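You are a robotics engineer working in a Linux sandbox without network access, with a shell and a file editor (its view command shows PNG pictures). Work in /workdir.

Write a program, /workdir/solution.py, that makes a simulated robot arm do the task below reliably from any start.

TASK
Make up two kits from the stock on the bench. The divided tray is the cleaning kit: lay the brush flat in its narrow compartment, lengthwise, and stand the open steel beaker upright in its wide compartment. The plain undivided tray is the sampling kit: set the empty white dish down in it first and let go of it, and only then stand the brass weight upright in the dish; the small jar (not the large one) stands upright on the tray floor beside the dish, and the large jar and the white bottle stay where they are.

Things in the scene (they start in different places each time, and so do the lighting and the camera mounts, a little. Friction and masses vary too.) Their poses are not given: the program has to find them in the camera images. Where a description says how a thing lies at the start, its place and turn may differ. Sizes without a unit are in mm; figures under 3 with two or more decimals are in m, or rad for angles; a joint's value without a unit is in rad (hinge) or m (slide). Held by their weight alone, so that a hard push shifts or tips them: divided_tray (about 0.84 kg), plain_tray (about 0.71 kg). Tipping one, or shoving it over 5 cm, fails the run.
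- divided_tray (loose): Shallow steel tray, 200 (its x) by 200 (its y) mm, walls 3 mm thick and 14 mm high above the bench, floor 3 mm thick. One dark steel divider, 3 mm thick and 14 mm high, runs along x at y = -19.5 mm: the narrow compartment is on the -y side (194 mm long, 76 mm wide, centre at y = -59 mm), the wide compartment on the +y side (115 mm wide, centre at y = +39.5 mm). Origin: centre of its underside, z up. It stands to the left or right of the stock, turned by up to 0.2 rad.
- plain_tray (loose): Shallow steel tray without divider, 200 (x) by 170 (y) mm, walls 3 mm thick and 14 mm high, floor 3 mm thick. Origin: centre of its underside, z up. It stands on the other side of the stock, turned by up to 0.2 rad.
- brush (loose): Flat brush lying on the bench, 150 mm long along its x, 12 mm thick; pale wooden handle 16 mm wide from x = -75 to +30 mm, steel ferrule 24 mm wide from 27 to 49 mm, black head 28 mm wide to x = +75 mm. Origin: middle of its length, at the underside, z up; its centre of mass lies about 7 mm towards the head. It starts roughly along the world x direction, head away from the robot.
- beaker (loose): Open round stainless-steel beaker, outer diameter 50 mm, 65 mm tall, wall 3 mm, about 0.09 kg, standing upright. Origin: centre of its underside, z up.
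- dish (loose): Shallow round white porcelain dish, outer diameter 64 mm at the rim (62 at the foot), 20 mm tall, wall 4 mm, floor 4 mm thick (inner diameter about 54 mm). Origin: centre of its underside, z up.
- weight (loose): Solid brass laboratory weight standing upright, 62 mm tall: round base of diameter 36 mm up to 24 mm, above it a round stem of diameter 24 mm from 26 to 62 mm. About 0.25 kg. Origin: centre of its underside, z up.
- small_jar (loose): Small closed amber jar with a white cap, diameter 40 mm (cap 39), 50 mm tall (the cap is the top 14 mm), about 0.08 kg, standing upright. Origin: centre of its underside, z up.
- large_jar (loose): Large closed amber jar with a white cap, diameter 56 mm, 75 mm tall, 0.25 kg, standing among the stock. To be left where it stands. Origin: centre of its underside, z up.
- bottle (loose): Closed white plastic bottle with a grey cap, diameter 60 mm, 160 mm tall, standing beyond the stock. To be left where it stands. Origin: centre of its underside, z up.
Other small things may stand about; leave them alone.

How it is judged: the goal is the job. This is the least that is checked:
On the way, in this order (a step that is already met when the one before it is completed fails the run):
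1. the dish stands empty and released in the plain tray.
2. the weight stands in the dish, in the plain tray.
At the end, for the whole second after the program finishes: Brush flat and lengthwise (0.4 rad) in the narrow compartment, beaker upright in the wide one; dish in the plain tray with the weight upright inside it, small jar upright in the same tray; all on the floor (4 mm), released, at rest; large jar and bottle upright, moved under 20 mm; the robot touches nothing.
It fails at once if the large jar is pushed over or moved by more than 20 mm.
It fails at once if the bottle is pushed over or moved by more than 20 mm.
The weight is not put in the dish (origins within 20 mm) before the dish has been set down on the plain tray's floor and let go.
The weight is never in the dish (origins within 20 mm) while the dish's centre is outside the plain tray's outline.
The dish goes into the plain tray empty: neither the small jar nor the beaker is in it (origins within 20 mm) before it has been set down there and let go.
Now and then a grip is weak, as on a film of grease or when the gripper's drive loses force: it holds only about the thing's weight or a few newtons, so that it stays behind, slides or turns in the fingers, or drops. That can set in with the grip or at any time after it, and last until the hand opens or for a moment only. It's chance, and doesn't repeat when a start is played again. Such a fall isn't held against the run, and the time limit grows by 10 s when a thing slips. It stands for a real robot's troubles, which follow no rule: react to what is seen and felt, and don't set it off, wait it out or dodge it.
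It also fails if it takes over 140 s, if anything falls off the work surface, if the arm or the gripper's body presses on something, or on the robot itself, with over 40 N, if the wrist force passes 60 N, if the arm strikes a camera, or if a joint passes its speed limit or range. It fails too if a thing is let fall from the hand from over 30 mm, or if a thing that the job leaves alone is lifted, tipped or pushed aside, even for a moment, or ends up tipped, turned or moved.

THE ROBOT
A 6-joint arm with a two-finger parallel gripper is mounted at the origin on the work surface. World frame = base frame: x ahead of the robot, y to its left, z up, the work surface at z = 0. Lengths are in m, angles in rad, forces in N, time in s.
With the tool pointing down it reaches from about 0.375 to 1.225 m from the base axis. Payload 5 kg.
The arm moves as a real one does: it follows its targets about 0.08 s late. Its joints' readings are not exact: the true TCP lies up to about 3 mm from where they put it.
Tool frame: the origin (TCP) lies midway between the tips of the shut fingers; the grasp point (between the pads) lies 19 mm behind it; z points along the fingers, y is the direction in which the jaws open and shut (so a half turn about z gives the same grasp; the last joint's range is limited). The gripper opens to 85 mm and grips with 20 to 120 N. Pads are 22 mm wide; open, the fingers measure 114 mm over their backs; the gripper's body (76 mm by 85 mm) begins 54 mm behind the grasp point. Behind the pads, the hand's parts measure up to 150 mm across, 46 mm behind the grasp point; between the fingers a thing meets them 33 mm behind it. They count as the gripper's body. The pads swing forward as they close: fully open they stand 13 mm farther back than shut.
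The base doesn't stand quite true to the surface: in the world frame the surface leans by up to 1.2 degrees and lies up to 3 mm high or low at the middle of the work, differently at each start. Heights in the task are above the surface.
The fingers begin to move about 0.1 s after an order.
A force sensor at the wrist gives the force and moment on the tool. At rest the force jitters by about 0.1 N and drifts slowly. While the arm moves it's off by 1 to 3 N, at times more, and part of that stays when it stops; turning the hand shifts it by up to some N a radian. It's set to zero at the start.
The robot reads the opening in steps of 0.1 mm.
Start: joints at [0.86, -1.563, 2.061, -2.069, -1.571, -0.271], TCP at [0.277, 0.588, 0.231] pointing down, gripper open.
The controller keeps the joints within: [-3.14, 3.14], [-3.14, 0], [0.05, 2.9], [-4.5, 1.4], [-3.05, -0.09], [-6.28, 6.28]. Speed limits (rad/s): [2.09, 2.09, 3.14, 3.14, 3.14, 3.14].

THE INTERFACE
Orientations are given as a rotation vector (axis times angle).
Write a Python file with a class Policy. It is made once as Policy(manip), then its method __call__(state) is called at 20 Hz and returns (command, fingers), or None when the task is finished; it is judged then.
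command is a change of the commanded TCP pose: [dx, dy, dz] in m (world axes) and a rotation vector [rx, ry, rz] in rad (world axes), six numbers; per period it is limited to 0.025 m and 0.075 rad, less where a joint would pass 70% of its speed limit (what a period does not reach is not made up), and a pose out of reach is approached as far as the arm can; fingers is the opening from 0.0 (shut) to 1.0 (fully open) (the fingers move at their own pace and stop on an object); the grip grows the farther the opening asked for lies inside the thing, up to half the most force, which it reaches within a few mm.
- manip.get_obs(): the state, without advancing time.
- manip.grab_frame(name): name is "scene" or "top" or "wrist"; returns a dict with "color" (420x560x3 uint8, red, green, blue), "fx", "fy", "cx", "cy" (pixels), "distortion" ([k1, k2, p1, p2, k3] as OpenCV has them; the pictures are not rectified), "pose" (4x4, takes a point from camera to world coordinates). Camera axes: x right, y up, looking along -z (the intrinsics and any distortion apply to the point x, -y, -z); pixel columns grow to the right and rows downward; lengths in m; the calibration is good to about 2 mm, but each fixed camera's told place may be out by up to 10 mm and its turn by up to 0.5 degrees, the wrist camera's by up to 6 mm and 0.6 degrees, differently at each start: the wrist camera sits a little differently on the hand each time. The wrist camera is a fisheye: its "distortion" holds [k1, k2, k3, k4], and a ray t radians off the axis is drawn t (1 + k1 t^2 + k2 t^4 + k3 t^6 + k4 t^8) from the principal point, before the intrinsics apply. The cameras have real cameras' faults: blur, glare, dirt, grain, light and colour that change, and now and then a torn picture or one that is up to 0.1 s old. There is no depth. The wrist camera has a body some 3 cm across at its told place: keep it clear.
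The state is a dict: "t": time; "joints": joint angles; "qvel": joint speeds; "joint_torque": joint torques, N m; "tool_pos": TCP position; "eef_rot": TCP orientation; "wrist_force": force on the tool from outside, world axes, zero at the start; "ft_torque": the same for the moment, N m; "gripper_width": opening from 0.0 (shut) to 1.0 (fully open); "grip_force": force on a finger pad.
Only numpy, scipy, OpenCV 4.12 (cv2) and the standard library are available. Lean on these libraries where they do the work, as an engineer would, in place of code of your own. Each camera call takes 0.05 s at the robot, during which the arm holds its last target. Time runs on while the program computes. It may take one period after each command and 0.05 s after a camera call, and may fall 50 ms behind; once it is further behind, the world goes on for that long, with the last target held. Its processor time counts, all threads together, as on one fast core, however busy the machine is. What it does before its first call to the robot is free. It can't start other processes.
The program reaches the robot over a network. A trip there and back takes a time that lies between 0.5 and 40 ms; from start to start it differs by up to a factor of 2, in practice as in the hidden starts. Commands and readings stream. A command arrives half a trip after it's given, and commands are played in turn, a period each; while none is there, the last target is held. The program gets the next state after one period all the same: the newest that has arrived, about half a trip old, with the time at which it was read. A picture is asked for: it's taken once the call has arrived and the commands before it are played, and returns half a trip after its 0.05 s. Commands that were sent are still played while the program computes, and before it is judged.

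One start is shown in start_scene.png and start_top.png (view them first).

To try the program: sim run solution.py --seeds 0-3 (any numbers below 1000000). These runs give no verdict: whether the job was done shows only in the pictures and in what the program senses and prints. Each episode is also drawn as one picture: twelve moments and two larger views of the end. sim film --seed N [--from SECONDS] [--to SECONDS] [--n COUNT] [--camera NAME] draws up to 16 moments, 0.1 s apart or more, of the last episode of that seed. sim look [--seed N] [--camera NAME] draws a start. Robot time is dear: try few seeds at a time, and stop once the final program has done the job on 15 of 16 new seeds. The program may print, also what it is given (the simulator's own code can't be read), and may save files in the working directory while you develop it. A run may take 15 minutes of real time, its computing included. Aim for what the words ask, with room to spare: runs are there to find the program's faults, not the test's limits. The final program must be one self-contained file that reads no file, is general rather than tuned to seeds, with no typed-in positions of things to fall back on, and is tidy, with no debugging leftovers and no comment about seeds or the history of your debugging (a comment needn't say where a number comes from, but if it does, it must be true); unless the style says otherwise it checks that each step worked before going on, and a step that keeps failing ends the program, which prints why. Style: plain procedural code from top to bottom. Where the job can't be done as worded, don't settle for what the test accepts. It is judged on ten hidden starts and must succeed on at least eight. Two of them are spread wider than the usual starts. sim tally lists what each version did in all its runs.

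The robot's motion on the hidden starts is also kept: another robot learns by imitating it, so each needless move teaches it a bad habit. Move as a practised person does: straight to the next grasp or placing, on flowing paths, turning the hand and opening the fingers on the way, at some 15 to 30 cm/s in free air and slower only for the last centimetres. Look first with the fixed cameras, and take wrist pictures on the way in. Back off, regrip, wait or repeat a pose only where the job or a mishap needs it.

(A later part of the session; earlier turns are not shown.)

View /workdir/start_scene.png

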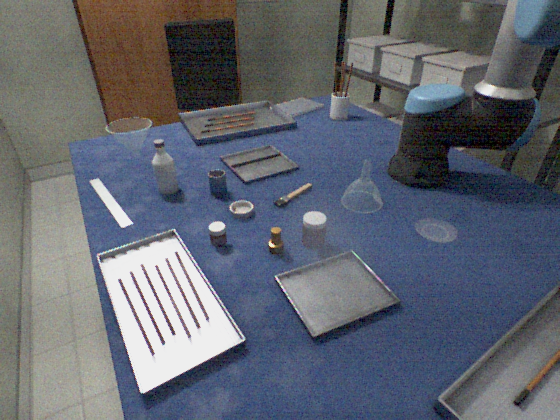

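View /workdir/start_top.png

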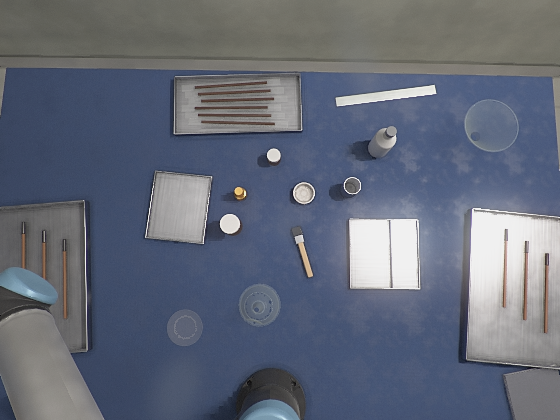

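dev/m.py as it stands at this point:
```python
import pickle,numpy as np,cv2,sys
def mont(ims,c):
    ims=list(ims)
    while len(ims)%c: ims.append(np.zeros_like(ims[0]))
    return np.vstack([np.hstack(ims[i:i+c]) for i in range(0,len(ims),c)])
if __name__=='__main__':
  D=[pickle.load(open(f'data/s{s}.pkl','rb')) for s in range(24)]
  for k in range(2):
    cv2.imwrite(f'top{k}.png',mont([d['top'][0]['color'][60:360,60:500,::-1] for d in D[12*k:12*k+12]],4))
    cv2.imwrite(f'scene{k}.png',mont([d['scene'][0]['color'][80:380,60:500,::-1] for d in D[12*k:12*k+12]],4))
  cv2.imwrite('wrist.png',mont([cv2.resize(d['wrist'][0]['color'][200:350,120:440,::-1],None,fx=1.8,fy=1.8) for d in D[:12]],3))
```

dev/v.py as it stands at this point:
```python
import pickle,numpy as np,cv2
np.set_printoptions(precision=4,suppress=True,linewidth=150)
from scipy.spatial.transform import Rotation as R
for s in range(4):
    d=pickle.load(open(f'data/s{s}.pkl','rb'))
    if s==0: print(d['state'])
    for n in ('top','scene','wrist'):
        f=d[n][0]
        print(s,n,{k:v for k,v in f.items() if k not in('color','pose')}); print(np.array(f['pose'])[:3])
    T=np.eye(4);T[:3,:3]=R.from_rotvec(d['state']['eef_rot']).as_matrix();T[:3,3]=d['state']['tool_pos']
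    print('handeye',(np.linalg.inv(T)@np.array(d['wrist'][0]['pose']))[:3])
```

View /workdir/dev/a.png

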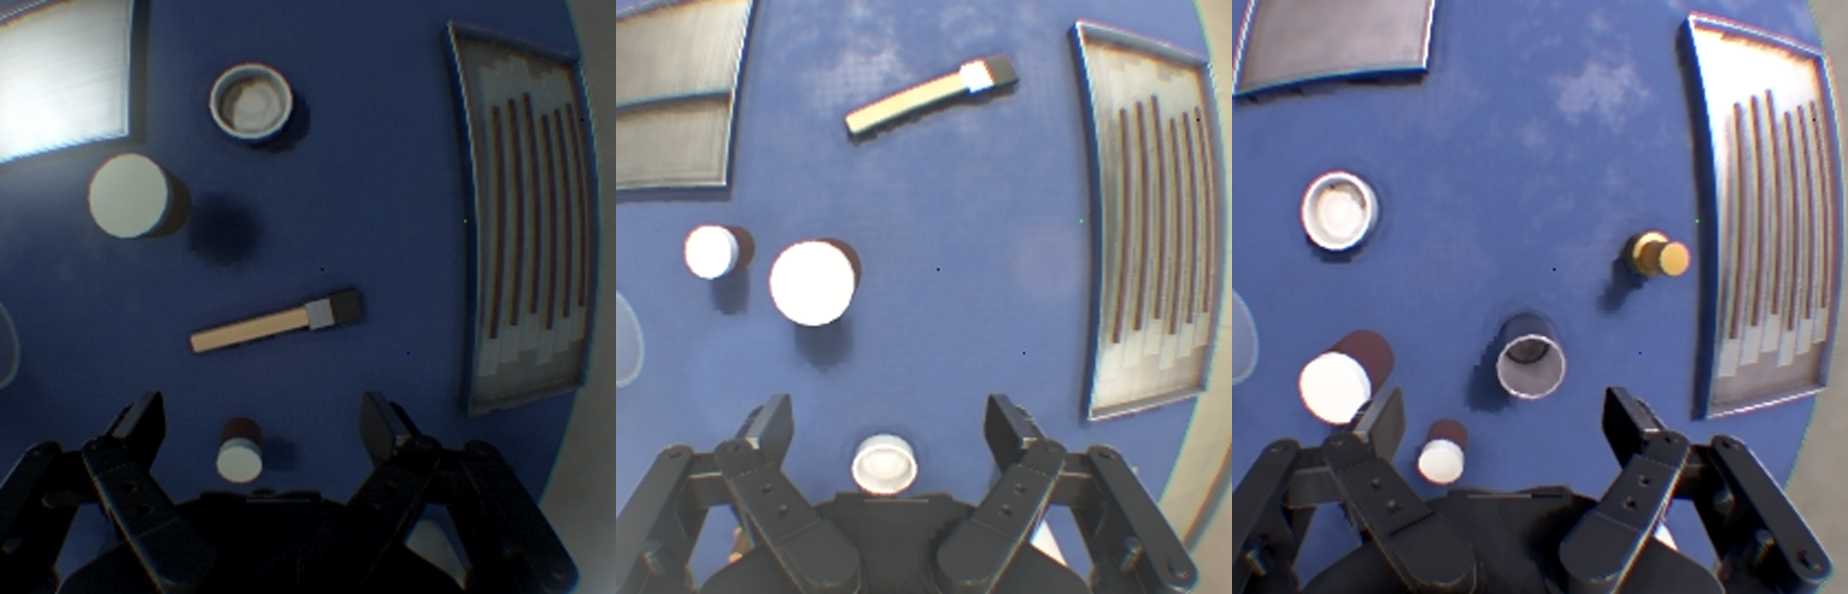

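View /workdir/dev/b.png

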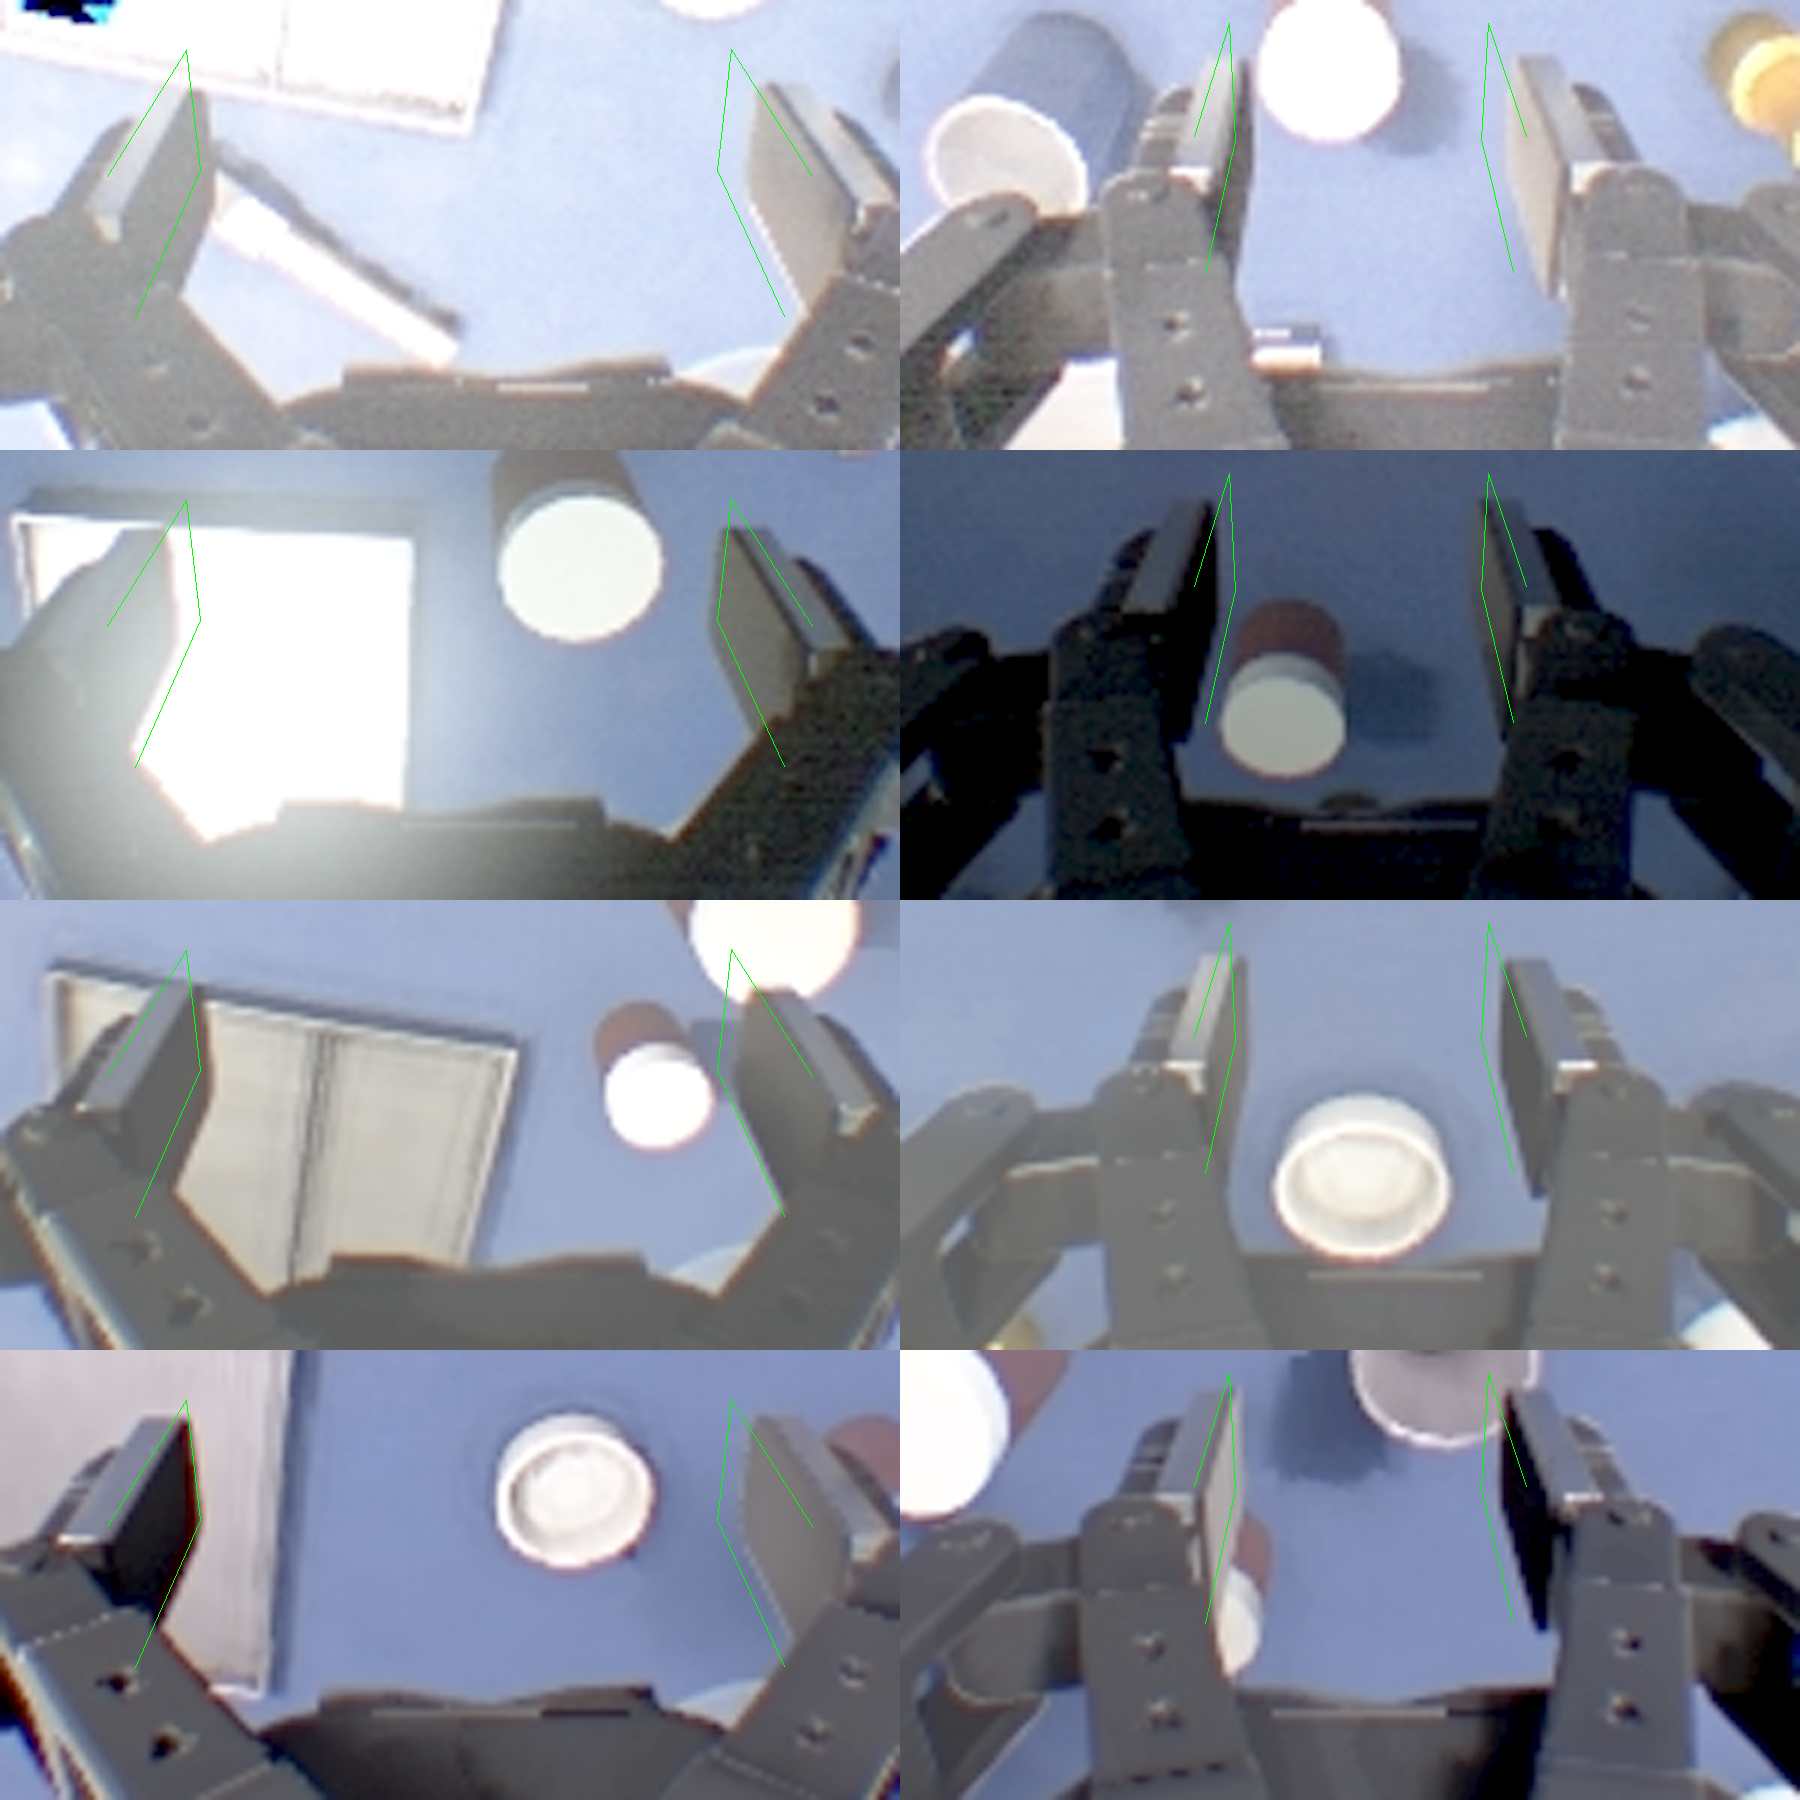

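```bash
cd /workdir/dev; cat > vision.py <<'E'
"""Make up the cleaning kit and the sampling kit from the stock on the bench.

The fixed cameras find the things by their outlines and colours.  One Kalman filter holds the
things' poses, the lean of the bench and the cameras' mounting errors; wrist pictures taken on
the way refine it.  Each thing is then picked, carried, set down by feel and checked, and a thing
that slips is looked for and fetched again.  Lengths are in m, angles in rad, forces in N.
"""
from collections import deque
from itertools import permutations
from types import SimpleNamespace

import cv2
import numpy as np
from scipy.spatial.transform import Rotation

cv2.setNumThreads(1)

# ---------------------------------------------------------------------------------------------
# The things
# ---------------------------------------------------------------------------------------------

WHITE, WARM, STEEL, DARK, ANY = range(5)

# Round things are stacks of (bottom, top, radius, colour).
ROUND = {
    "bottle": [(0.0, 0.110, 0.030, WHITE), (0.140, 0.160, 0.015, STEEL)],
    "large_jar": [(0.0, 0.060, 0.028, WARM), (0.060, 0.075, 0.0275, WHITE)],
    "small_jar": [(0.0, 0.036, 0.020, WARM), (0.036, 0.050, 0.0195, WHITE)],
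    "dish": [(0.0, 0.020, 0.032, WHITE)],
    "weight": [(0.0, 0.025, 0.018, WARM), (0.025, 0.062, 0.012, WARM)],
    "beaker": [(0.0, 0.065, 0.025, ANY)],
}
BORE = {"dish": 0.028, "beaker": 0.022}
# Flat things are rows of (x from, x to, half width, colour).
FLAT = {
    "divided_tray": [(-0.100, 0.100, 0.100, STEEL)],
    "plain_tray": [(-0.100, 0.100, 0.085, STEEL)],
    "brush": [(-0.075, 0.027, 0.008, WARM), (0.027, 0.049, 0.012, STEEL), (0.049, 0.075, 0.014, DARK)],
}
TRAYS = ("divided_tray", "plain_tray")
STOCK = ("large_jar", "small_jar", "dish", "weight", "brush", "beaker", "bottle")
HEIGHT = {name: parts[-1][1] for name, parts in ROUND.items()}
HEIGHT.update(divided_tray=0.014, plain_tray=0.014, brush=0.012)
RADIUS = {name: parts[0][2] for name, parts in ROUND.items()}
TRAY_FLOOR = 0.003
DISH_FLOOR = 0.004
DIVIDER_Y = -0.0195
NARROW_Y = -0.059
WIDE_Y = 0.0395

# ---------------------------------------------------------------------------------------------
# The hand, in the tool frame
# ---------------------------------------------------------------------------------------------

MAX_OPENING = 0.085
PAD_HALF_WIDTH = 0.011
PAD_THICKNESS = 0.007
CAMERA_MOUNT = np.array([[0.0, 0.96, 0.28, 0.0717],
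                         [1.0, 0.0, 0.0, -0.0008],
                         [0.0, 0.28, -0.96, -0.1434],
                         [0.0, 0.0, 0.0, 1.0]])


def pad_setback(opening):
    """How far the fingertips stand behind the TCP: they swing on an arc, 13 mm when fully open."""
    link, shut = 0.057, -0.1
    return link * (np.cos(shut) - np.sqrt(1 - (np.sin(shut) + opening / 2 / link) ** 2))


# ---------------------------------------------------------------------------------------------
# Geometry
# ---------------------------------------------------------------------------------------------

def rigid(position=(0, 0, 0), rotvec=(0, 0, 0)):
    pose = np.eye(4)
    pose[:3, :3] = cv2.Rodrigues(np.array(rotvec, float))[0]
    pose[:3, 3] = position
    return pose


def apply(pose, points):
    return np.asarray(points) @ pose[:3, :3].T + pose[:3, 3]


def wrap(angle, period=2 * np.pi):
    return (angle + period / 2) % period - period / 2


def heading(angle):
    return np.array([np.cos(angle), np.sin(angle)])


def line(start, end, count):
    """Points spread along an edge, with the edge's direction at each."""
    start, end = np.array(start, float), np.array(end, float)
    share = (np.arange(count)[:, None] + 0.5) / count
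    direction = (end - start) / np.linalg.norm(end - start)
    return np.hstack([start + share * (end - start), np.tile(direction, (count, 1))])


def ring(radius, z, count=28):
    angle = np.arange(count) * 2 * np.pi / count
    cos, sin, one = np.cos(angle), np.sin(angle), np.ones(count)
    return np.column_stack([radius * cos, radius * sin, z * one, -sin, cos, 0 * one])


def flat_edges(name, z):
    spacing = 0.016 if name in TRAYS else 0.007
    edges = []
    for x0, x1, half, _ in FLAT[name]:
        along, across = int((x1 - x0) / spacing), max(3, int(2 * half / spacing))
        edges += [line((x0, y, z), (x1, y, z), along) for y in (-half, half)]
        edges += [line((x, -half, z), (x, half, z), across) for x in (x0, x1)]
    if name == "divided_tray":
        edges.append(line((-0.097, DIVIDER_Y, z), (0.097, DIVIDER_Y, z), 12))
    return np.vstack(edges)


def inside(name, points, margin):
    """Which points, in the thing's own frame, lie within its body grown by the margin."""
    x, y, z = points[..., 0], points[..., 1], points[..., 2]
    within = np.zeros(x.shape, bool)
    if name in ROUND:
        radius = np.hypot(x, y)
        for z0, z1, r, _ in ROUND[name]:
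            within |= (radius < r + margin) & (z > z0 - max(margin, 0)) & (z < z1 + margin)
    else:
        for x0, x1, half, _ in FLAT[name]:
            within |= (x > x0 - margin) & (x < x1 + margin) & (abs(y) < half + margin)
        within &= (z > 0) & (z < HEIGHT[name] + margin)
    return within


def hidden(name, points, eye, margin):
    """Which points the thing's body hides from the eye, all in the thing's own frame."""
    rays = eye - points
    rays /= np.linalg.norm(rays, axis=1, keepdims=True)
    steps = np.geomspace(0.003, 0.25, 16)[:, None, None]
    return inside(name, points + steps * rays, margin).any(axis=0)


def appearance(name, eye):
    """What the eye sees of a thing: edge rows (point, direction) and patch rows (point, colour)."""
    edges, patches = [], []
    if name in ROUND:
        facing = np.arctan2(eye[1], eye[0])
        for z0, z1, radius, colour in ROUND[name]:
            edges += [ring(radius, z0), ring(radius, z1)]
            distance = np.hypot(eye[0], eye[1])
            if distance > 1.5 * radius + 0.15 * abs(eye[2]):
                for side in (-1, 1):
                    x, y = radius * heading(facing + side * np.arccos(radius / distance))
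                    edges.append(line((x, y, z0), (x, y, z1), int((z1 - z0) / 0.007)))
            if distance > 0.4 * abs(eye[2]):
                patches += [(*radius * heading(facing + turn), z0 + share * (z1 - z0), colour)
                            for turn in (-0.7, 0, 0.7) for share in (0.3, 0.7)]
        _, top, radius, colour = ROUND[name][-1]
        if name in BORE:
            edges.append(ring(BORE[name], top, 12))
        if name == "beaker":
            colour = STEEL
        patches += [(*point, colour) for point in ring(0.6 * radius, top, 6)[:, :3]]
    else:
        edges += [flat_edges(name, HEIGHT[name])]
        for x0, x1, half, colour in FLAT[name]:
            patches += [(x, y * half, HEIGHT[name], colour)
                        for x in np.arange(x0 + 0.008, x1 - 0.004, max(0.01, half / 2))
                        for y in ((-0.8, 0.1, 0.8) if name in TRAYS else (0,))]
    edges, patches = np.vstack(edges), np.array(patches)
    seen = ~hidden(name, np.vstack([edges[:, :3], patches[:, :3]]), eye, -0.0005)
    return edges[seen[:len(edges)]], patches[seen[len(edges):]]


def pad_edges(opening):
    """The edges of both pads that the wrist camera sees, in the tool frame."""
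    tip, x, edges = -pad_setback(opening), PAD_HALF_WIDTH, []
    for side in (-1, 1):
        face, back = side * opening / 2, side * (opening / 2 + PAD_THICKNESS)
        edges += [line((x, face, tip), (-x, face, tip), 10),
                  line((-x, face, tip), (-x, face, tip - 0.030), 10),
                  line((x, face, tip), (x, back, tip), 5),
                  line((x, back, tip), (x, back, tip - 0.012), 4)]
    return np.vstack(edges)


# ---------------------------------------------------------------------------------------------
# The estimate: one state vector and its covariance
# ---------------------------------------------------------------------------------------------

BENCH = slice(0, 3)  # height at BENCH_PIVOT, slope along x, slope along y
MOUNT = {"top": slice(3, 9), "scene": slice(9, 15), "wrist": slice(15, 21)}  # shift and turn
SHOT = slice(21, 27)  # error of the hand's pose in the current wrist picture
PLACE = {name: slice(27 + 3 * i, 30 + 3 * i) for i, name in enumerate(TRAYS + STOCK)}  # x, y, yaw
BENCH_PIVOT = np.array([0.6, 0.0])


def new_estimate():
    sigma = np.zeros(27 + 3 * len(PLACE))
    sigma[BENCH] = 0.003, 0.012, 0.012
    sigma[MOUNT["top"]] = sigma[MOUNT["scene"]] = [0.006] * 3 + [0.005] * 3
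    sigma[MOUNT["wrist"]] = [0.004] * 3 + [0.006] * 3
    return SimpleNamespace(x=np.zeros(len(sigma)), cov=np.diag(sigma ** 2), floor={}, lying={})


def restart(est, part, value, cov):
    """Give a part of the state a new value that owes nothing to the rest."""
    est.x[part] = value
    est.cov[part, :] = est.cov[:, part] = 0
    est.cov[part, part] = cov


def put(est, name, place, sigma, floor=0.0, lying=False):
    """Enter a thing at (x, y, yaw), resting `floor` above the bench."""
    restart(est, PLACE[name], place, np.diag([sigma, sigma, 15 * sigma]) ** 2)
    est.floor[name], est.lying[name] = floor, lying


def bench_pose(est, x, y, z=0.0, yaw=0.0):
    """The world pose of a frame z above the bench at (x, y) and square to it."""
    height, slope = est.x[BENCH][0], est.x[BENCH][1:]
    origin = (x, y, height + slope @ (np.array([x, y]) - BENCH_PIVOT))
    return rigid(origin, (slope[1], -slope[0], 0)) @ rigid((0, 0, z), (0, 0, yaw))


def resting_pose(est, name, place, floor, lying):
    """A thing's own frame; one that lies on its side has its middle at the place, top towards yaw."""
    pose = bench_pose(est, place[0], place[1], floor, place[2])
    if lying:
        pose = pose @ rigid((-HEIGHT[name] / 2, 0, RADIUS[name]), (0, np.pi / 2, 0))
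    return pose


def pose_of(est, name):
    return resting_pose(est, name, est.x[PLACE[name]], est.floor[name], est.lying[name])


def mount_error(est, camera):
    return rigid(*est.x[MOUNT[camera]].reshape(2, 3))


def camera_pose(est, view):
    pose = view.pose @ mount_error(est, view.camera)
    if view.camera == "wrist":
        pose = pose @ rigid(*est.x[SHOT].reshape(2, 3))
    return pose


# ---------------------------------------------------------------------------------------------
# Pictures
# ---------------------------------------------------------------------------------------------

TO_OPENCV = np.diag([1.0, -1.0, -1.0, 1.0])


def edge_field(image, noise=None):
    """Edge direction at each pixel as (cos, sin) of twice its angle, faded out where it is weak."""
    gx = cv2.Sobel(image, cv2.CV_32F, 1, 0, scale=0.125)
    gy = cv2.Sobel(image, cv2.CV_32F, 0, 1, scale=0.125)
    xx, xy, yy = (cv2.transform(product, np.ones((1, 3))) for product in (gx * gx, gx * gy, gy * gy))
    energy = xx + yy
    if noise is None:
        noise = 4 * float(np.median(energy[::5, ::5])) + 4
    scale = 0.7 * energy + 0.3 * cv2.dilate(energy, np.ones((3, 3))) + noise
    return (xx - yy) / scale, 2 * xy / scale, noise


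def make_view(camera, frames):
    """Prepare a camera's picture for matching; the median of several frames drops torn ones."""
    frame = frames[-1]
    colour = frame["color"] if len(frames) == 1 else np.median([f["color"] for f in frames], axis=0)
    image = cv2.GaussianBlur(colour.astype(np.float32), (5, 5), 0.7)
    cos2, sin2, noise = edge_field(image)
    red, _, blue = image[::6, ::6].reshape(-1, 3).T
    blueness = (blue - red) / (blue + red + 20)
    cloth = blueness > 0.6 * np.percentile(blueness, 90)
    return SimpleNamespace(
        camera=camera, image=image, cos2=cos2, sin2=sin2, noise=noise, pose=np.array(frame["pose"]),
        cloth_blueness=np.median(blueness[cloth]), cloth_red=np.median(red[cloth]) + 10,
        matrix=np.array([[frame["fx"], 0, frame["cx"]], [0, frame["fy"], frame["cy"]], [0, 0, 1]]),
        distortion=np.array(frame["distortion"], float), blind=None)


def colour_likeness(view, rgb):
    """How well pixels pass for each of the colours, from 0 to 1, measured against the blue cloth."""
    red, blue = rgb[..., 0], rgb[..., 2]
    blueness = (blue - red) / (blue + red + 20)
    plain = np.clip(2 - 2.5 * blueness / view.cloth_blueness, 0, 1)
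    warm = np.clip((-blueness - 0.02) / 0.08, 0, 1)
    bright = np.clip(((red + 10) / view.cloth_red - 1.3) / 0.5, 0, 1)
    grey = plain * (1 - 0.7 * warm)
    return np.stack([grey * bright, warm, grey, grey * (1 - bright), (1 - warm) * (1 - bright)])


def project(view, eye, points):
    """Pixels of points for a camera at pose `eye`, their derivatives, and which are in the picture."""
    to_camera = TO_OPENCV @ np.linalg.inv(eye)
    local = apply(to_camera, points)
    ahead = local[:, 2] > 0.35 * np.linalg.norm(local, axis=1)
    zero = np.zeros(3)
    if view.camera == "wrist":
        pixels, jacobian = cv2.fisheye.projectPoints(local[None], zero, zero, view.matrix, view.distortion)
        jacobian = jacobian[:, 11:14]
    else:
        pixels, jacobian = cv2.projectPoints(local, zero, zero, view.matrix, view.distortion)
        jacobian = jacobian[:, 3:6]
    pixels = pixels.reshape(-1, 2)
    shown = ahead & np.all((pixels > 3) & (pixels < np.array(view.cos2.shape[::-1]) - 4), axis=1)
    if view.blind is not None:
        column, row = pixels[shown].astype(int).T
        shown[shown] = view.blind[row, column] == 0
    return pixels, jacobian.reshape(-1, 2, 3) @ to_camera[:3, :3], shown


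def draw(view, eye, pose, edges, patches, shown=True):
    """Project a model's edges and colour patches into a view."""
    points = apply(pose, np.vstack([edges[:, :3], patches[:, :3]]))
    pixels, jacobian, in_view = project(view, eye, points)
    in_view &= shown
    count = len(edges)
    tangent = np.einsum("nij,nj->ni", jacobian[:count], edges[:, 3:] @ pose[:3, :3].T)
    normal = tangent[:, ::-1] * (1, -1) / (np.linalg.norm(tangent, axis=1, keepdims=True) + 1e-9)
    edge, patch = np.flatnonzero(in_view[:count]), np.flatnonzero(in_view[count:])
    return SimpleNamespace(
        points=points[edge], pixels=pixels[edge], normal=normal[edge], jacobian=jacobian[edge],
        patch_pixels=pixels[count + patch], colours=patches[patch, 3].astype(int), share=len(edge) / count)


def draw_thing(est, view, name, pose, others=()):
    """Project a thing, leaving out what the other things hide of it."""
    eye = camera_pose(est, view)
    edges, patches = appearance(name, apply(np.linalg.inv(pose), eye[:3, 3]))
    points = apply(pose, np.vstack([edges[:, :3], patches[:, :3]]))
    shown = np.ones(len(points), bool)
    for other in others:
        to_other = np.linalg.inv(pose_of(est, other))
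        shown &= ~hidden(other, apply(to_other, points), apply(to_other, eye[:3, 3]), 0.002)
    return draw(view, eye, pose, edges, patches, shown)


def match(view, drawing, spread):
    """Slide a drawing over the picture, given the covariance of its place in pixels.

    Returns the best shift and the scores there of the edges and of the colours.
    """
    reach = np.minimum(np.ceil(3 * np.sqrt(np.diag(spread))), 16).astype(int)
    shifts = np.mgrid[-reach[0]:reach[0] + 1, -reach[1]:reach[1] + 1].reshape(2, -1).T

    def sample(image, pixels):
        where = pixels[None].astype(np.float32) + shifts[:, None].astype(np.float32)
        return cv2.remap(image, where, None, cv2.INTER_LINEAR)

    nx, ny = drawing.normal.T
    edge = (sample(view.cos2, drawing.pixels) @ (nx * nx - ny * ny)
            + sample(view.sin2, drawing.pixels) @ (2 * nx * ny)) / len(nx)
    colour = np.zeros(len(shifts))
    if len(drawing.colours):
        likeness = colour_likeness(view, sample(view.image, drawing.patch_pixels))
        colour = likeness[drawing.colours, :, np.arange(len(drawing.colours))].mean(axis=0)
    surprise = np.einsum("ni,ij,nj->n", shifts, np.linalg.inv(spread), shifts)
    best = np.argmax(edge + 0.3 * colour - 0.012 * surprise)
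    return shifts[best], edge[best], colour[best]


def edge_offsets(view, pixels, normal, window):
    """Distance along each normal to the nearest clear edge, and whether there is one."""
    steps = np.arange(-4, 4.01, 0.25)
    where = (pixels[:, None] + steps[:, None] * normal[:, None]).astype(np.float32)
    profile = cv2.remap(view.image, where, None, cv2.INTER_CUBIC)
    slope = np.linalg.norm(profile[:, 4:] - profile[:, :-4], axis=2)
    steps = steps[2:-2]
    peak = np.zeros(slope.shape, bool)
    peak[:, 1:-1] = (slope[:, 1:-1] >= slope[:, :-2]) & (slope[:, 1:-1] > slope[:, 2:])
    merit = peak * slope * np.exp(-0.5 * (steps / window) ** 2)
    return steps[merit.argmax(axis=1)], merit.max(axis=1) ** 2 > view.noise


def sensitivity(est, view, eye, points, gradient, name):
    """Derivatives by the state of pixel measures whose derivatives by the points are `gradient`."""
    rows = np.zeros((len(points), len(est.x)))
    by_camera = -np.hstack([gradient @ eye[:3, :3], np.cross(points - eye[:3, 3], gradient) @ eye[:3, :3]])
    rows[:, MOUNT[view.camera]] = by_camera
    if name != "pads":
        rows[:, SHOT] = by_camera * (view.camera == "wrist")
        rows[:, BENCH] = gradient[:, 2:] * np.column_stack([np.ones(len(points)), points[:, :2] - BENCH_PIVOT])
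        arm = points[:, :2] - est.x[PLACE[name]][:2]
        turns = name in FLAT or est.lying[name]
        by_yaw = turns * (arm[:, 0] * gradient[:, 1] - arm[:, 1] * gradient[:, 0])
        rows[:, PLACE[name]] = np.column_stack([gradient[:, :2], by_yaw])
    return rows


def refine(est, view, name, drawing, eye, least_score):
    """Match a drawing near where it is expected and update the estimate from its edges.

    Returns the edge score, or None if too little of the thing is in view.
    """
    if drawing.share < 0.45:
        return None
    middle = np.tile(drawing.points.mean(axis=0), (2, 1))
    rows = sensitivity(est, view, eye, middle, drawing.jacobian.mean(axis=0), name)
    shift, score, colour = match(view, drawing, rows @ est.cov @ rows.T + 0.6 * np.eye(2))
    if DBG is not None: DBG.append((view, name, drawing, shift, score, colour))
    if score < least_score:
        return score
    normal = drawing.normal
    rows = sensitivity(est, view, eye, drawing.points, np.einsum("ni,nij->nj", normal, drawing.jacobian), name)
    # Besides each edge's own noise, the whole outline may be a little shifted or swollen by glare.
    outward = np.sign(np.sum(normal * (drawing.pixels - drawing.pixels.mean(axis=0)), axis=1))
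    slack = 1.0 if name in TRAYS else 0.4
    shared = slack ** 2 * (normal @ normal.T + 1.5 * np.outer(outward, outward))
    expected = rows @ est.cov @ rows.T + shared
    guess = normal @ shift
    for window in (2.0, 1.3, 1.0):
        offsets, clear = edge_offsets(view, drawing.pixels + guess[:, None] * normal, normal, window)
        noise = np.where(clear, 0.5 + (offsets / window) ** 2, 1e4)
        inverse = np.linalg.inv(expected + np.diag(noise))
        weighted = inverse @ (guess + offsets)
        guess = expected @ weighted
    cross = est.cov @ rows.T
    est.x += cross @ weighted
    est.cov -= cross @ inverse @ cross.T
    est.cov = (est.cov + est.cov.T) / 2
    return score
DBG = None


def refine_thing(est, view, name, least_score=0.25):
    """Update the estimate from one thing in one view; returns its edge score, or None if unseen."""
    place = est.x[PLACE[name]][:2]
    others = [other for other in est.floor if other != name and other in ROUND
              and np.linalg.norm(est.x[PLACE[other]][:2] - place) < 0.1 + 1.5 * HEIGHT[other]]
    drawing = draw_thing(est, view, name, pose_of(est, name), others)
    return refine(est, view, name, drawing, camera_pose(est, view), least_score)


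def refine_mount(est, view, opening):
    """Update the wrist camera's mount from where it sees the pads."""
    eye = CAMERA_MOUNT @ mount_error(est, "wrist")
    drawing = draw(view, eye, np.eye(4), pad_edges(opening), np.zeros((0, 4)))
    return refine(est, view, "pads", drawing, eye, 0.4)


# ---------------------------------------------------------------------------------------------
# Finding things
# ---------------------------------------------------------------------------------------------

CELL = 0.004
WORKSPACE = (0.22, 1.10, -0.66, 0.66)  # x and y limits of the search
DIRECTIONS = 12


def plan_view(est, view, area, z):
    """The picture redrawn on a grid z above the bench, rows along x and columns along y."""
    size = round((area[3] - area[2]) / CELL), round((area[1] - area[0]) / CELL)
    plane = (TO_OPENCV @ np.linalg.inv(camera_pose(est, view)) @ bench_pose(est, area[0], area[2], z))[:3]
    homography = np.column_stack([plane[:, 1] * CELL, plane[:, 0] * CELL, plane[:, 3]])
    rectify = cv2.fisheye.initUndistortRectifyMap if view.camera == "wrist" else cv2.initUndistortRectifyMap
    maps = rectify(view.matrix, view.distortion, np.linalg.inv(homography), np.eye(3), size, cv2.CV_32FC1)
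    return cv2.remap(view.image, *maps, cv2.INTER_LINEAR, borderMode=cv2.BORDER_REPLICATE)


def candidates(est, views, name, area, yaws, slack, lying, count):
    """The places (x, y, yaw) where a thing's top outline best fits the edges of all views."""
    if lying:
        z, middle = RADIUS[name], HEIGHT[name] / 2
        outline = np.vstack([line((z0 - middle, y, 0), (z1 - middle, y, 0), int((z1 - z0) / 0.006))
                             for z0, z1, r, _ in ROUND[name] for y in (-r, r)]
                            + [line((x, -z / 2, 0), (x, z / 2, 0), 4) for x in (-middle, middle)])
    elif name in ROUND:
        _, z, radius, _ = ROUND[name][0 if name == "bottle" else -1]
        outline = ring(radius, 0)
    else:
        z, outline = HEIGHT[name], flat_edges(name, 0)
    border = int(np.linalg.norm(outline[:, :2], axis=1).max() / CELL) + 2
    fields = []
    for view in views:
        cos2, sin2, _ = edge_field(plan_view(est, view, area, z), view.noise)
        rows, columns = cos2.shape
        cos2, sin2 = np.pad(cos2, border), np.pad(sin2, border)
        fields.append([cv2.addWeighted(cos2, np.cos(2 * angle), sin2, -np.sin(2 * angle), 0)
                       for angle in np.arange(DIRECTIONS) * np.pi / DIRECTIONS])
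    best, best_yaw = np.full((rows, columns), -np.inf, np.float32), np.zeros((rows, columns), np.float32)
    for yaw in yaws:
        cells = np.rint(apply(rigid(rotvec=(0, 0, yaw)), outline[:, :3])[:, :2] / CELL).astype(int) + border
        bins = np.rint((np.arctan2(outline[:, 4], outline[:, 3]) + yaw) * DIRECTIONS / np.pi).astype(int)
        total = np.zeros((rows, columns), np.float32)
        for field in fields:
            score = np.zeros_like(total)
            for (i, j), direction in zip(cells, bins % DIRECTIONS):
                score += field[direction][i:i + rows, j:j + columns]
            total += cv2.dilate(score, np.ones((2 * slack + 1,) * 2)) + 0.1 * score
        best_yaw[total > best] = yaw
        best = np.maximum(best, total)
    i, j = np.nonzero(best == cv2.dilate(best, np.ones((7, 7))))
    order = np.argsort(-best[i, j])[:count]
    return [np.array([area[0] + a * CELL, area[2] + b * CELL, best_yaw[a, b]]) for a, b in zip(i[order], j[order])]


def search(est, views, name, area, slack, lying=False, count=14):
    """Rate the candidate places of a thing by its whole shape and its colours, best first."""
    if name in TRAYS:
        yaws = np.arange(-0.48, 0.49, 0.04)
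    else:
        yaws = np.arange(-np.pi, np.pi, 0.1) if name == "brush" or lying else [0.0]
    found = []
    for place in candidates(est, views, name, area, yaws, slack, lying, count):
        pose, scores = resting_pose(est, name, place, 0.0, lying), []
        for view in views:
            drawing = draw_thing(est, view, name, pose)
            if drawing.share > 0.3:
                spread = (CELL * slack) ** 2 * drawing.jacobian[0] @ drawing.jacobian[0].T / 2 + np.eye(2)
                _, edge, colour = match(view, drawing, spread)
                scores.append(max(edge, 0) * (0.25 + 0.75 * colour))
        score = np.mean(np.sqrt(scores)) ** 2 if scores else 0.0
        found.append(SimpleNamespace(name=name, place=place, lying=lying, score=score, s=scores))
    return sorted(found, key=lambda hit: -hit.score)


def overlap(a, b):
    """Whether two hits claim the same part of the bench."""
    for one, other in ((a, b), (b, a)):
        if one.name in FLAT:
            local = apply(np.linalg.inv(rigid((*one.place[:2], 0), (0, 0, one.place[2]))), (*other.place[:2], 0.005))
            if inside(one.name, local, 0.01 if other.name not in TRAYS else 0.06):
                return True
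    reach = RADIUS.get(a.name, 0.01) + RADIUS.get(b.name, 0.01)
    return np.linalg.norm(a.place[:2] - b.place[:2]) < 0.85 * reach


def best_layout(hit_lists, taken=()):
    """One hit for each thing, with the best product of scores and no two in the same place."""
    best = SimpleNamespace(value=-np.inf, hits=None)

    def extend(hits, value):
        rest = hit_lists[len(hits):]
        if value + sum(np.log(later[0].score + 0.01) for later in rest) <= best.value:
            return
        if not rest:
            best.value, best.hits = value, hits
            return
        for hit in rest[0]:
            if not any(overlap(hit, other) for other in (*hits, *taken)):
                extend(hits + [hit], value + np.log(hit.score + 0.01))

    extend([], 0.0)
    return best.hits


def survey(views):
    """Find everything.  The trays come first, as they bring the two cameras into agreement."""
    est, taken = new_estimate(), []
    est.lists = {}
    for names, slack, count in ((TRAYS, 3, 5), (STOCK, 2, 14)):
        lists = [search(est, views, name, WORKSPACE, slack, count=count) for name in names]
        est.lists.update(zip(names, lists))
        hits = best_layout(lists, taken)
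        for hit in hits:
            put(est, hit.name, hit.place, 0.004 * slack)
        for hit in sorted(hits, key=lambda hit: -hit.score):
            for view in views:
                refine_thing(est, view, hit.name)
        taken += hits
    est.hits = taken
    return est
E
cat > t1.py <<'E'
import pickle,numpy as np,cv2,sys,time
import vision as V
from m import mont
np.set_printoptions(precision=3,suppress=True,linewidth=170)
def overlay(est,view,z=1.0,crop=None,V=V):
    im=cv2.resize(np.clip(view.image[...,::-1],0,255).astype(np.uint8),None,fx=z,fy=z,interpolation=cv2.INTER_CUBIC)
    for n in est.floor:
        d=V.draw_thing(est,view,n,V.pose_of(est,n))
        for p in d.pixels: cv2.circle(im,tuple(np.rint((p+.5)*z-.5).astype(int)),1 if z>2 else 0,(0,0,255) if z>2 else (0,255,0),-1)
        if len(d.pixels): cv2.putText(im,n[:2],tuple((d.pixels.max(0)*z).astype(int)),0,.4,(0,255,255))
    if crop: im=im[int(crop[0]*z):int(crop[1]*z),int(crop[2]*z):int(crop[3]*z)]
    return im
if __name__=='__main__':
  a,b=map(int,sys.argv[1].split('-'));ims=[]
  for s in range(a,b+1):
    d=pickle.load(open(f'data/s{s}.pkl','rb'))
    t=time.process_time()
    views=[V.make_view(n,d[n]) for n in('top','scene')]
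    est=V.survey(views)
    o=[]
    for h in est.hits:
        alt=[x.score for x in est.lists[h.name] if np.linalg.norm(x.place[:2]-h.place[:2])>.025]
        o.append(f"{h.name[:3]} {h.score:.2f}/{max(alt+[0]):.2f}"+('*' if max(alt+[0])>.75*h.score else ' '))
    print(s,f'{time.process_time()-t:.1f}s',' '.join(o))
    ims+=[overlay(est,views[0],1,(80,340,80,480)),overlay(est,views[1],1,(110,370,100,500))]
  cv2.imwrite('a.png',mont(ims,4))
E
export OMP_NUM_THREADS=1 OPENBLAS_NUM_THREADS=1; python3 t1.py 0-23
```

```text
0 0.6s div 0.72/0.39  pla 0.68/0.53* lar 0.63/0.36  sma 0.65/0.32  dis 0.51/0.34  wei 0.49/0.11  bru 0.66/0.33  bea 0.37/0.40* bot 0.44/0.19 
1 0.6s div 0.65/0.35  pla 0.78/0.60* lar 0.66/0.32  sma 0.65/0.37  dis 0.49/0.27  wei 0.48/0.10  bru 0.63/0.36  bea 0.55/0.42* bot 0.43/0.22 
2 0.7s div 0.74/0.42  pla 0.53/0.65* lar 0.75/0.34  sma 0.76/0.35  dis 0.63/0.29  wei 0.51/0.13  bru 0.66/0.32  bea 0.54/0.39  bot 0.46/0.25 
3 0.7s div 0.68/0.42  pla 0.73/0.63* lar 0.77/0.31  sma 0.71/0.34  dis 0.63/0.30  wei 0.54/0.12  bru 0.57/0.35  bea 0.58/0.44  bot 0.48/0.20 
4 0.6s div 0.69/0.39  pla 0.66/0.59* lar 0.62/0.23  sma 0.59/0.34  dis 0.43/0.24  wei 0.52/0.07  bru 0.61/0.36  bea 0.53/0.42* bot 0.39/0.18 
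5 0.6s div 0.61/0.37  pla 0.72/0.60* lar 0.66/0.33  sma 0.62/0.35  dis 0.39/0.32* wei 0.41/0.13  bru 0.43/0.34* bea 0.39/0.41* bot 0.39/0.20 
6 0.6s div 0.72/0.36  pla 0.61/0.55* lar 0.62/0.28  sma 0.55/0.30  dis 0.49/0.25  wei 0.54/0.08  bru 0.63/0.32  bea 0.47/0.44* bot 0.40/0.19 
7 0.7s div 0.76/0.46  pla 0.74/0.66* lar 0.70/0.22  sma 0.61/0.37  dis 0.52/0.25  wei 0.44/0.09  bru 0.65/0.36  bea 0.55/0.46* bot 0.38/0.17 
8 0.7s div 0.71/0.41  pla 0.67/0.62* lar 0.60/0.27  sma 0.51/0.37  dis 0.48/0.24  wei 0.52/0.14  bru 0.50/0.29  bea 0.58/0.39  bot 0.42/0.28 
9 0.7s div 0.66/0.42  pla 0.75/0.59* lar 0.71/0.34  sma 0.67/0.34  dis 0.61/0.30  wei 0.51/0.10  bru 0.42/0.25  bea 0.37/0.38* bot 0.42/0.16 
10 0.7s div 0.68/0.37  pla 0.62/0.58* lar 0.69/0.30  sma 0.62/0.35  dis 0.50/0.29  wei 0.47/0.08  bru 0.60/0.34  bea 0.48/0.43* bot 0.42/0.26 
11 0.6s div 0.76/0.37  pla 0.54/0.58* lar 0.48/0.17  sma 0.51/0.33  dis 0.37/0.21  wei 0.58/0.10  bru 0.35/0.28* bea 0.52/0.42* bot 0.42/0.23 
12 0.7s div 0.74/0.43  pla 0.77/0.64* lar 0.57/0.22  sma 0.58/0.31  dis 0.34/0.30* wei 0.37/0.08  bru 0.60/0.37  bea 0.60/0.50* bot 0.44/0.17 
13 0.6s div 0.66/0.42  pla 0.78/0.62* lar 0.63/0.38  sma 0.60/0.38  dis 0.54/0.33  wei 0.55/0.10  bru 0.63/0.35  bea 0.53/0.44* bot 0.46/0.19 
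14 0.6s div 0.64/0.35  pla 0.76/0.50  lar 0.60/0.24  sma 0.52/0.34  dis 0.54/0.26  wei 0.50/0.08  bru 0.65/0.36  bea 0.49/0.37* bot 0.39/0.21 
15 0.6s div 0.70/0.38  pla 0.71/0.63* lar 0.64/0.24  sma 0.54/0.34  dis 0.43/0.23  wei 0.52/0.07  bru 0.56/0.38  bea 0.52/0.53* bot 0.39/0.17 
16 0.6s div 0.69/0.41  pla 0.62/0.62* lar 0.55/0.28  sma 0.53/0.32  dis 0.39/0.29* wei 0.46/0.16  bru 0.60/0.35  bea 0.55/0.40  bot 0.44/0.26 
17 0.6s div 0.73/0.39  pla 0.67/0.51* lar 0.72/0.39  sma 0.65/0.39  dis 0.57/0.31  wei 0.53/0.07  bru 0.57/0.32  bea 0.58/0.42  bot 0.46/0.19 
18 0.6s div 0.65/0.38  pla 0.72/0.52  lar 0.60/0.24  sma 0.57/0.35  dis 0.50/0.25  wei 0.48/0.08  bru 0.46/0.30  bea 0.43/0.44* bot 0.40/0.17 
19 0.6s div 0.62/0.39  pla 0.74/0.62* lar 0.60/0.23  sma 0.62/0.38  dis 0.47/0.27  wei 0.50/0.09  bru 0.60/0.35  bea 0.62/0.47* bot 0.46/0.30 
20 0.7s div 0.67/0.37  pla 0.68/0.53* lar 0.65/0.25  sma 0.58/0.35  dis 0.47/0.29  wei 0.51/0.34  bru 0.69/0.36  bea 0.54/0.41* bot 0.41/0.17 
21 0.6s div 0.77/0.42  pla 0.68/0.55* lar 0.61/0.29  sma 0.61/0.34  dis 0.49/0.24  wei 0.46/0.12  bru 0.60/0.38  bea 0.51/0.45* bot 0.46/0.16 
22 0.6s div 0.64/0.38  pla 0.79/0.57  lar 0.74/0.29  sma 0.68/0.33  dis 0.58/0.43  wei 0.55/0.09  bru 0.65/0.35  bea 0.51/0.43* bot 0.49/0.20 
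23 0.6s div 0.76/0.42  pla 0.72/0.56* lar 0.65/0.24  sma 0.55/0.36  dis 0.57/0.24  wei 0.47/0.09  bru 0.69/0.35  bea 0.57/0.39  bot 0.42/0.17
```

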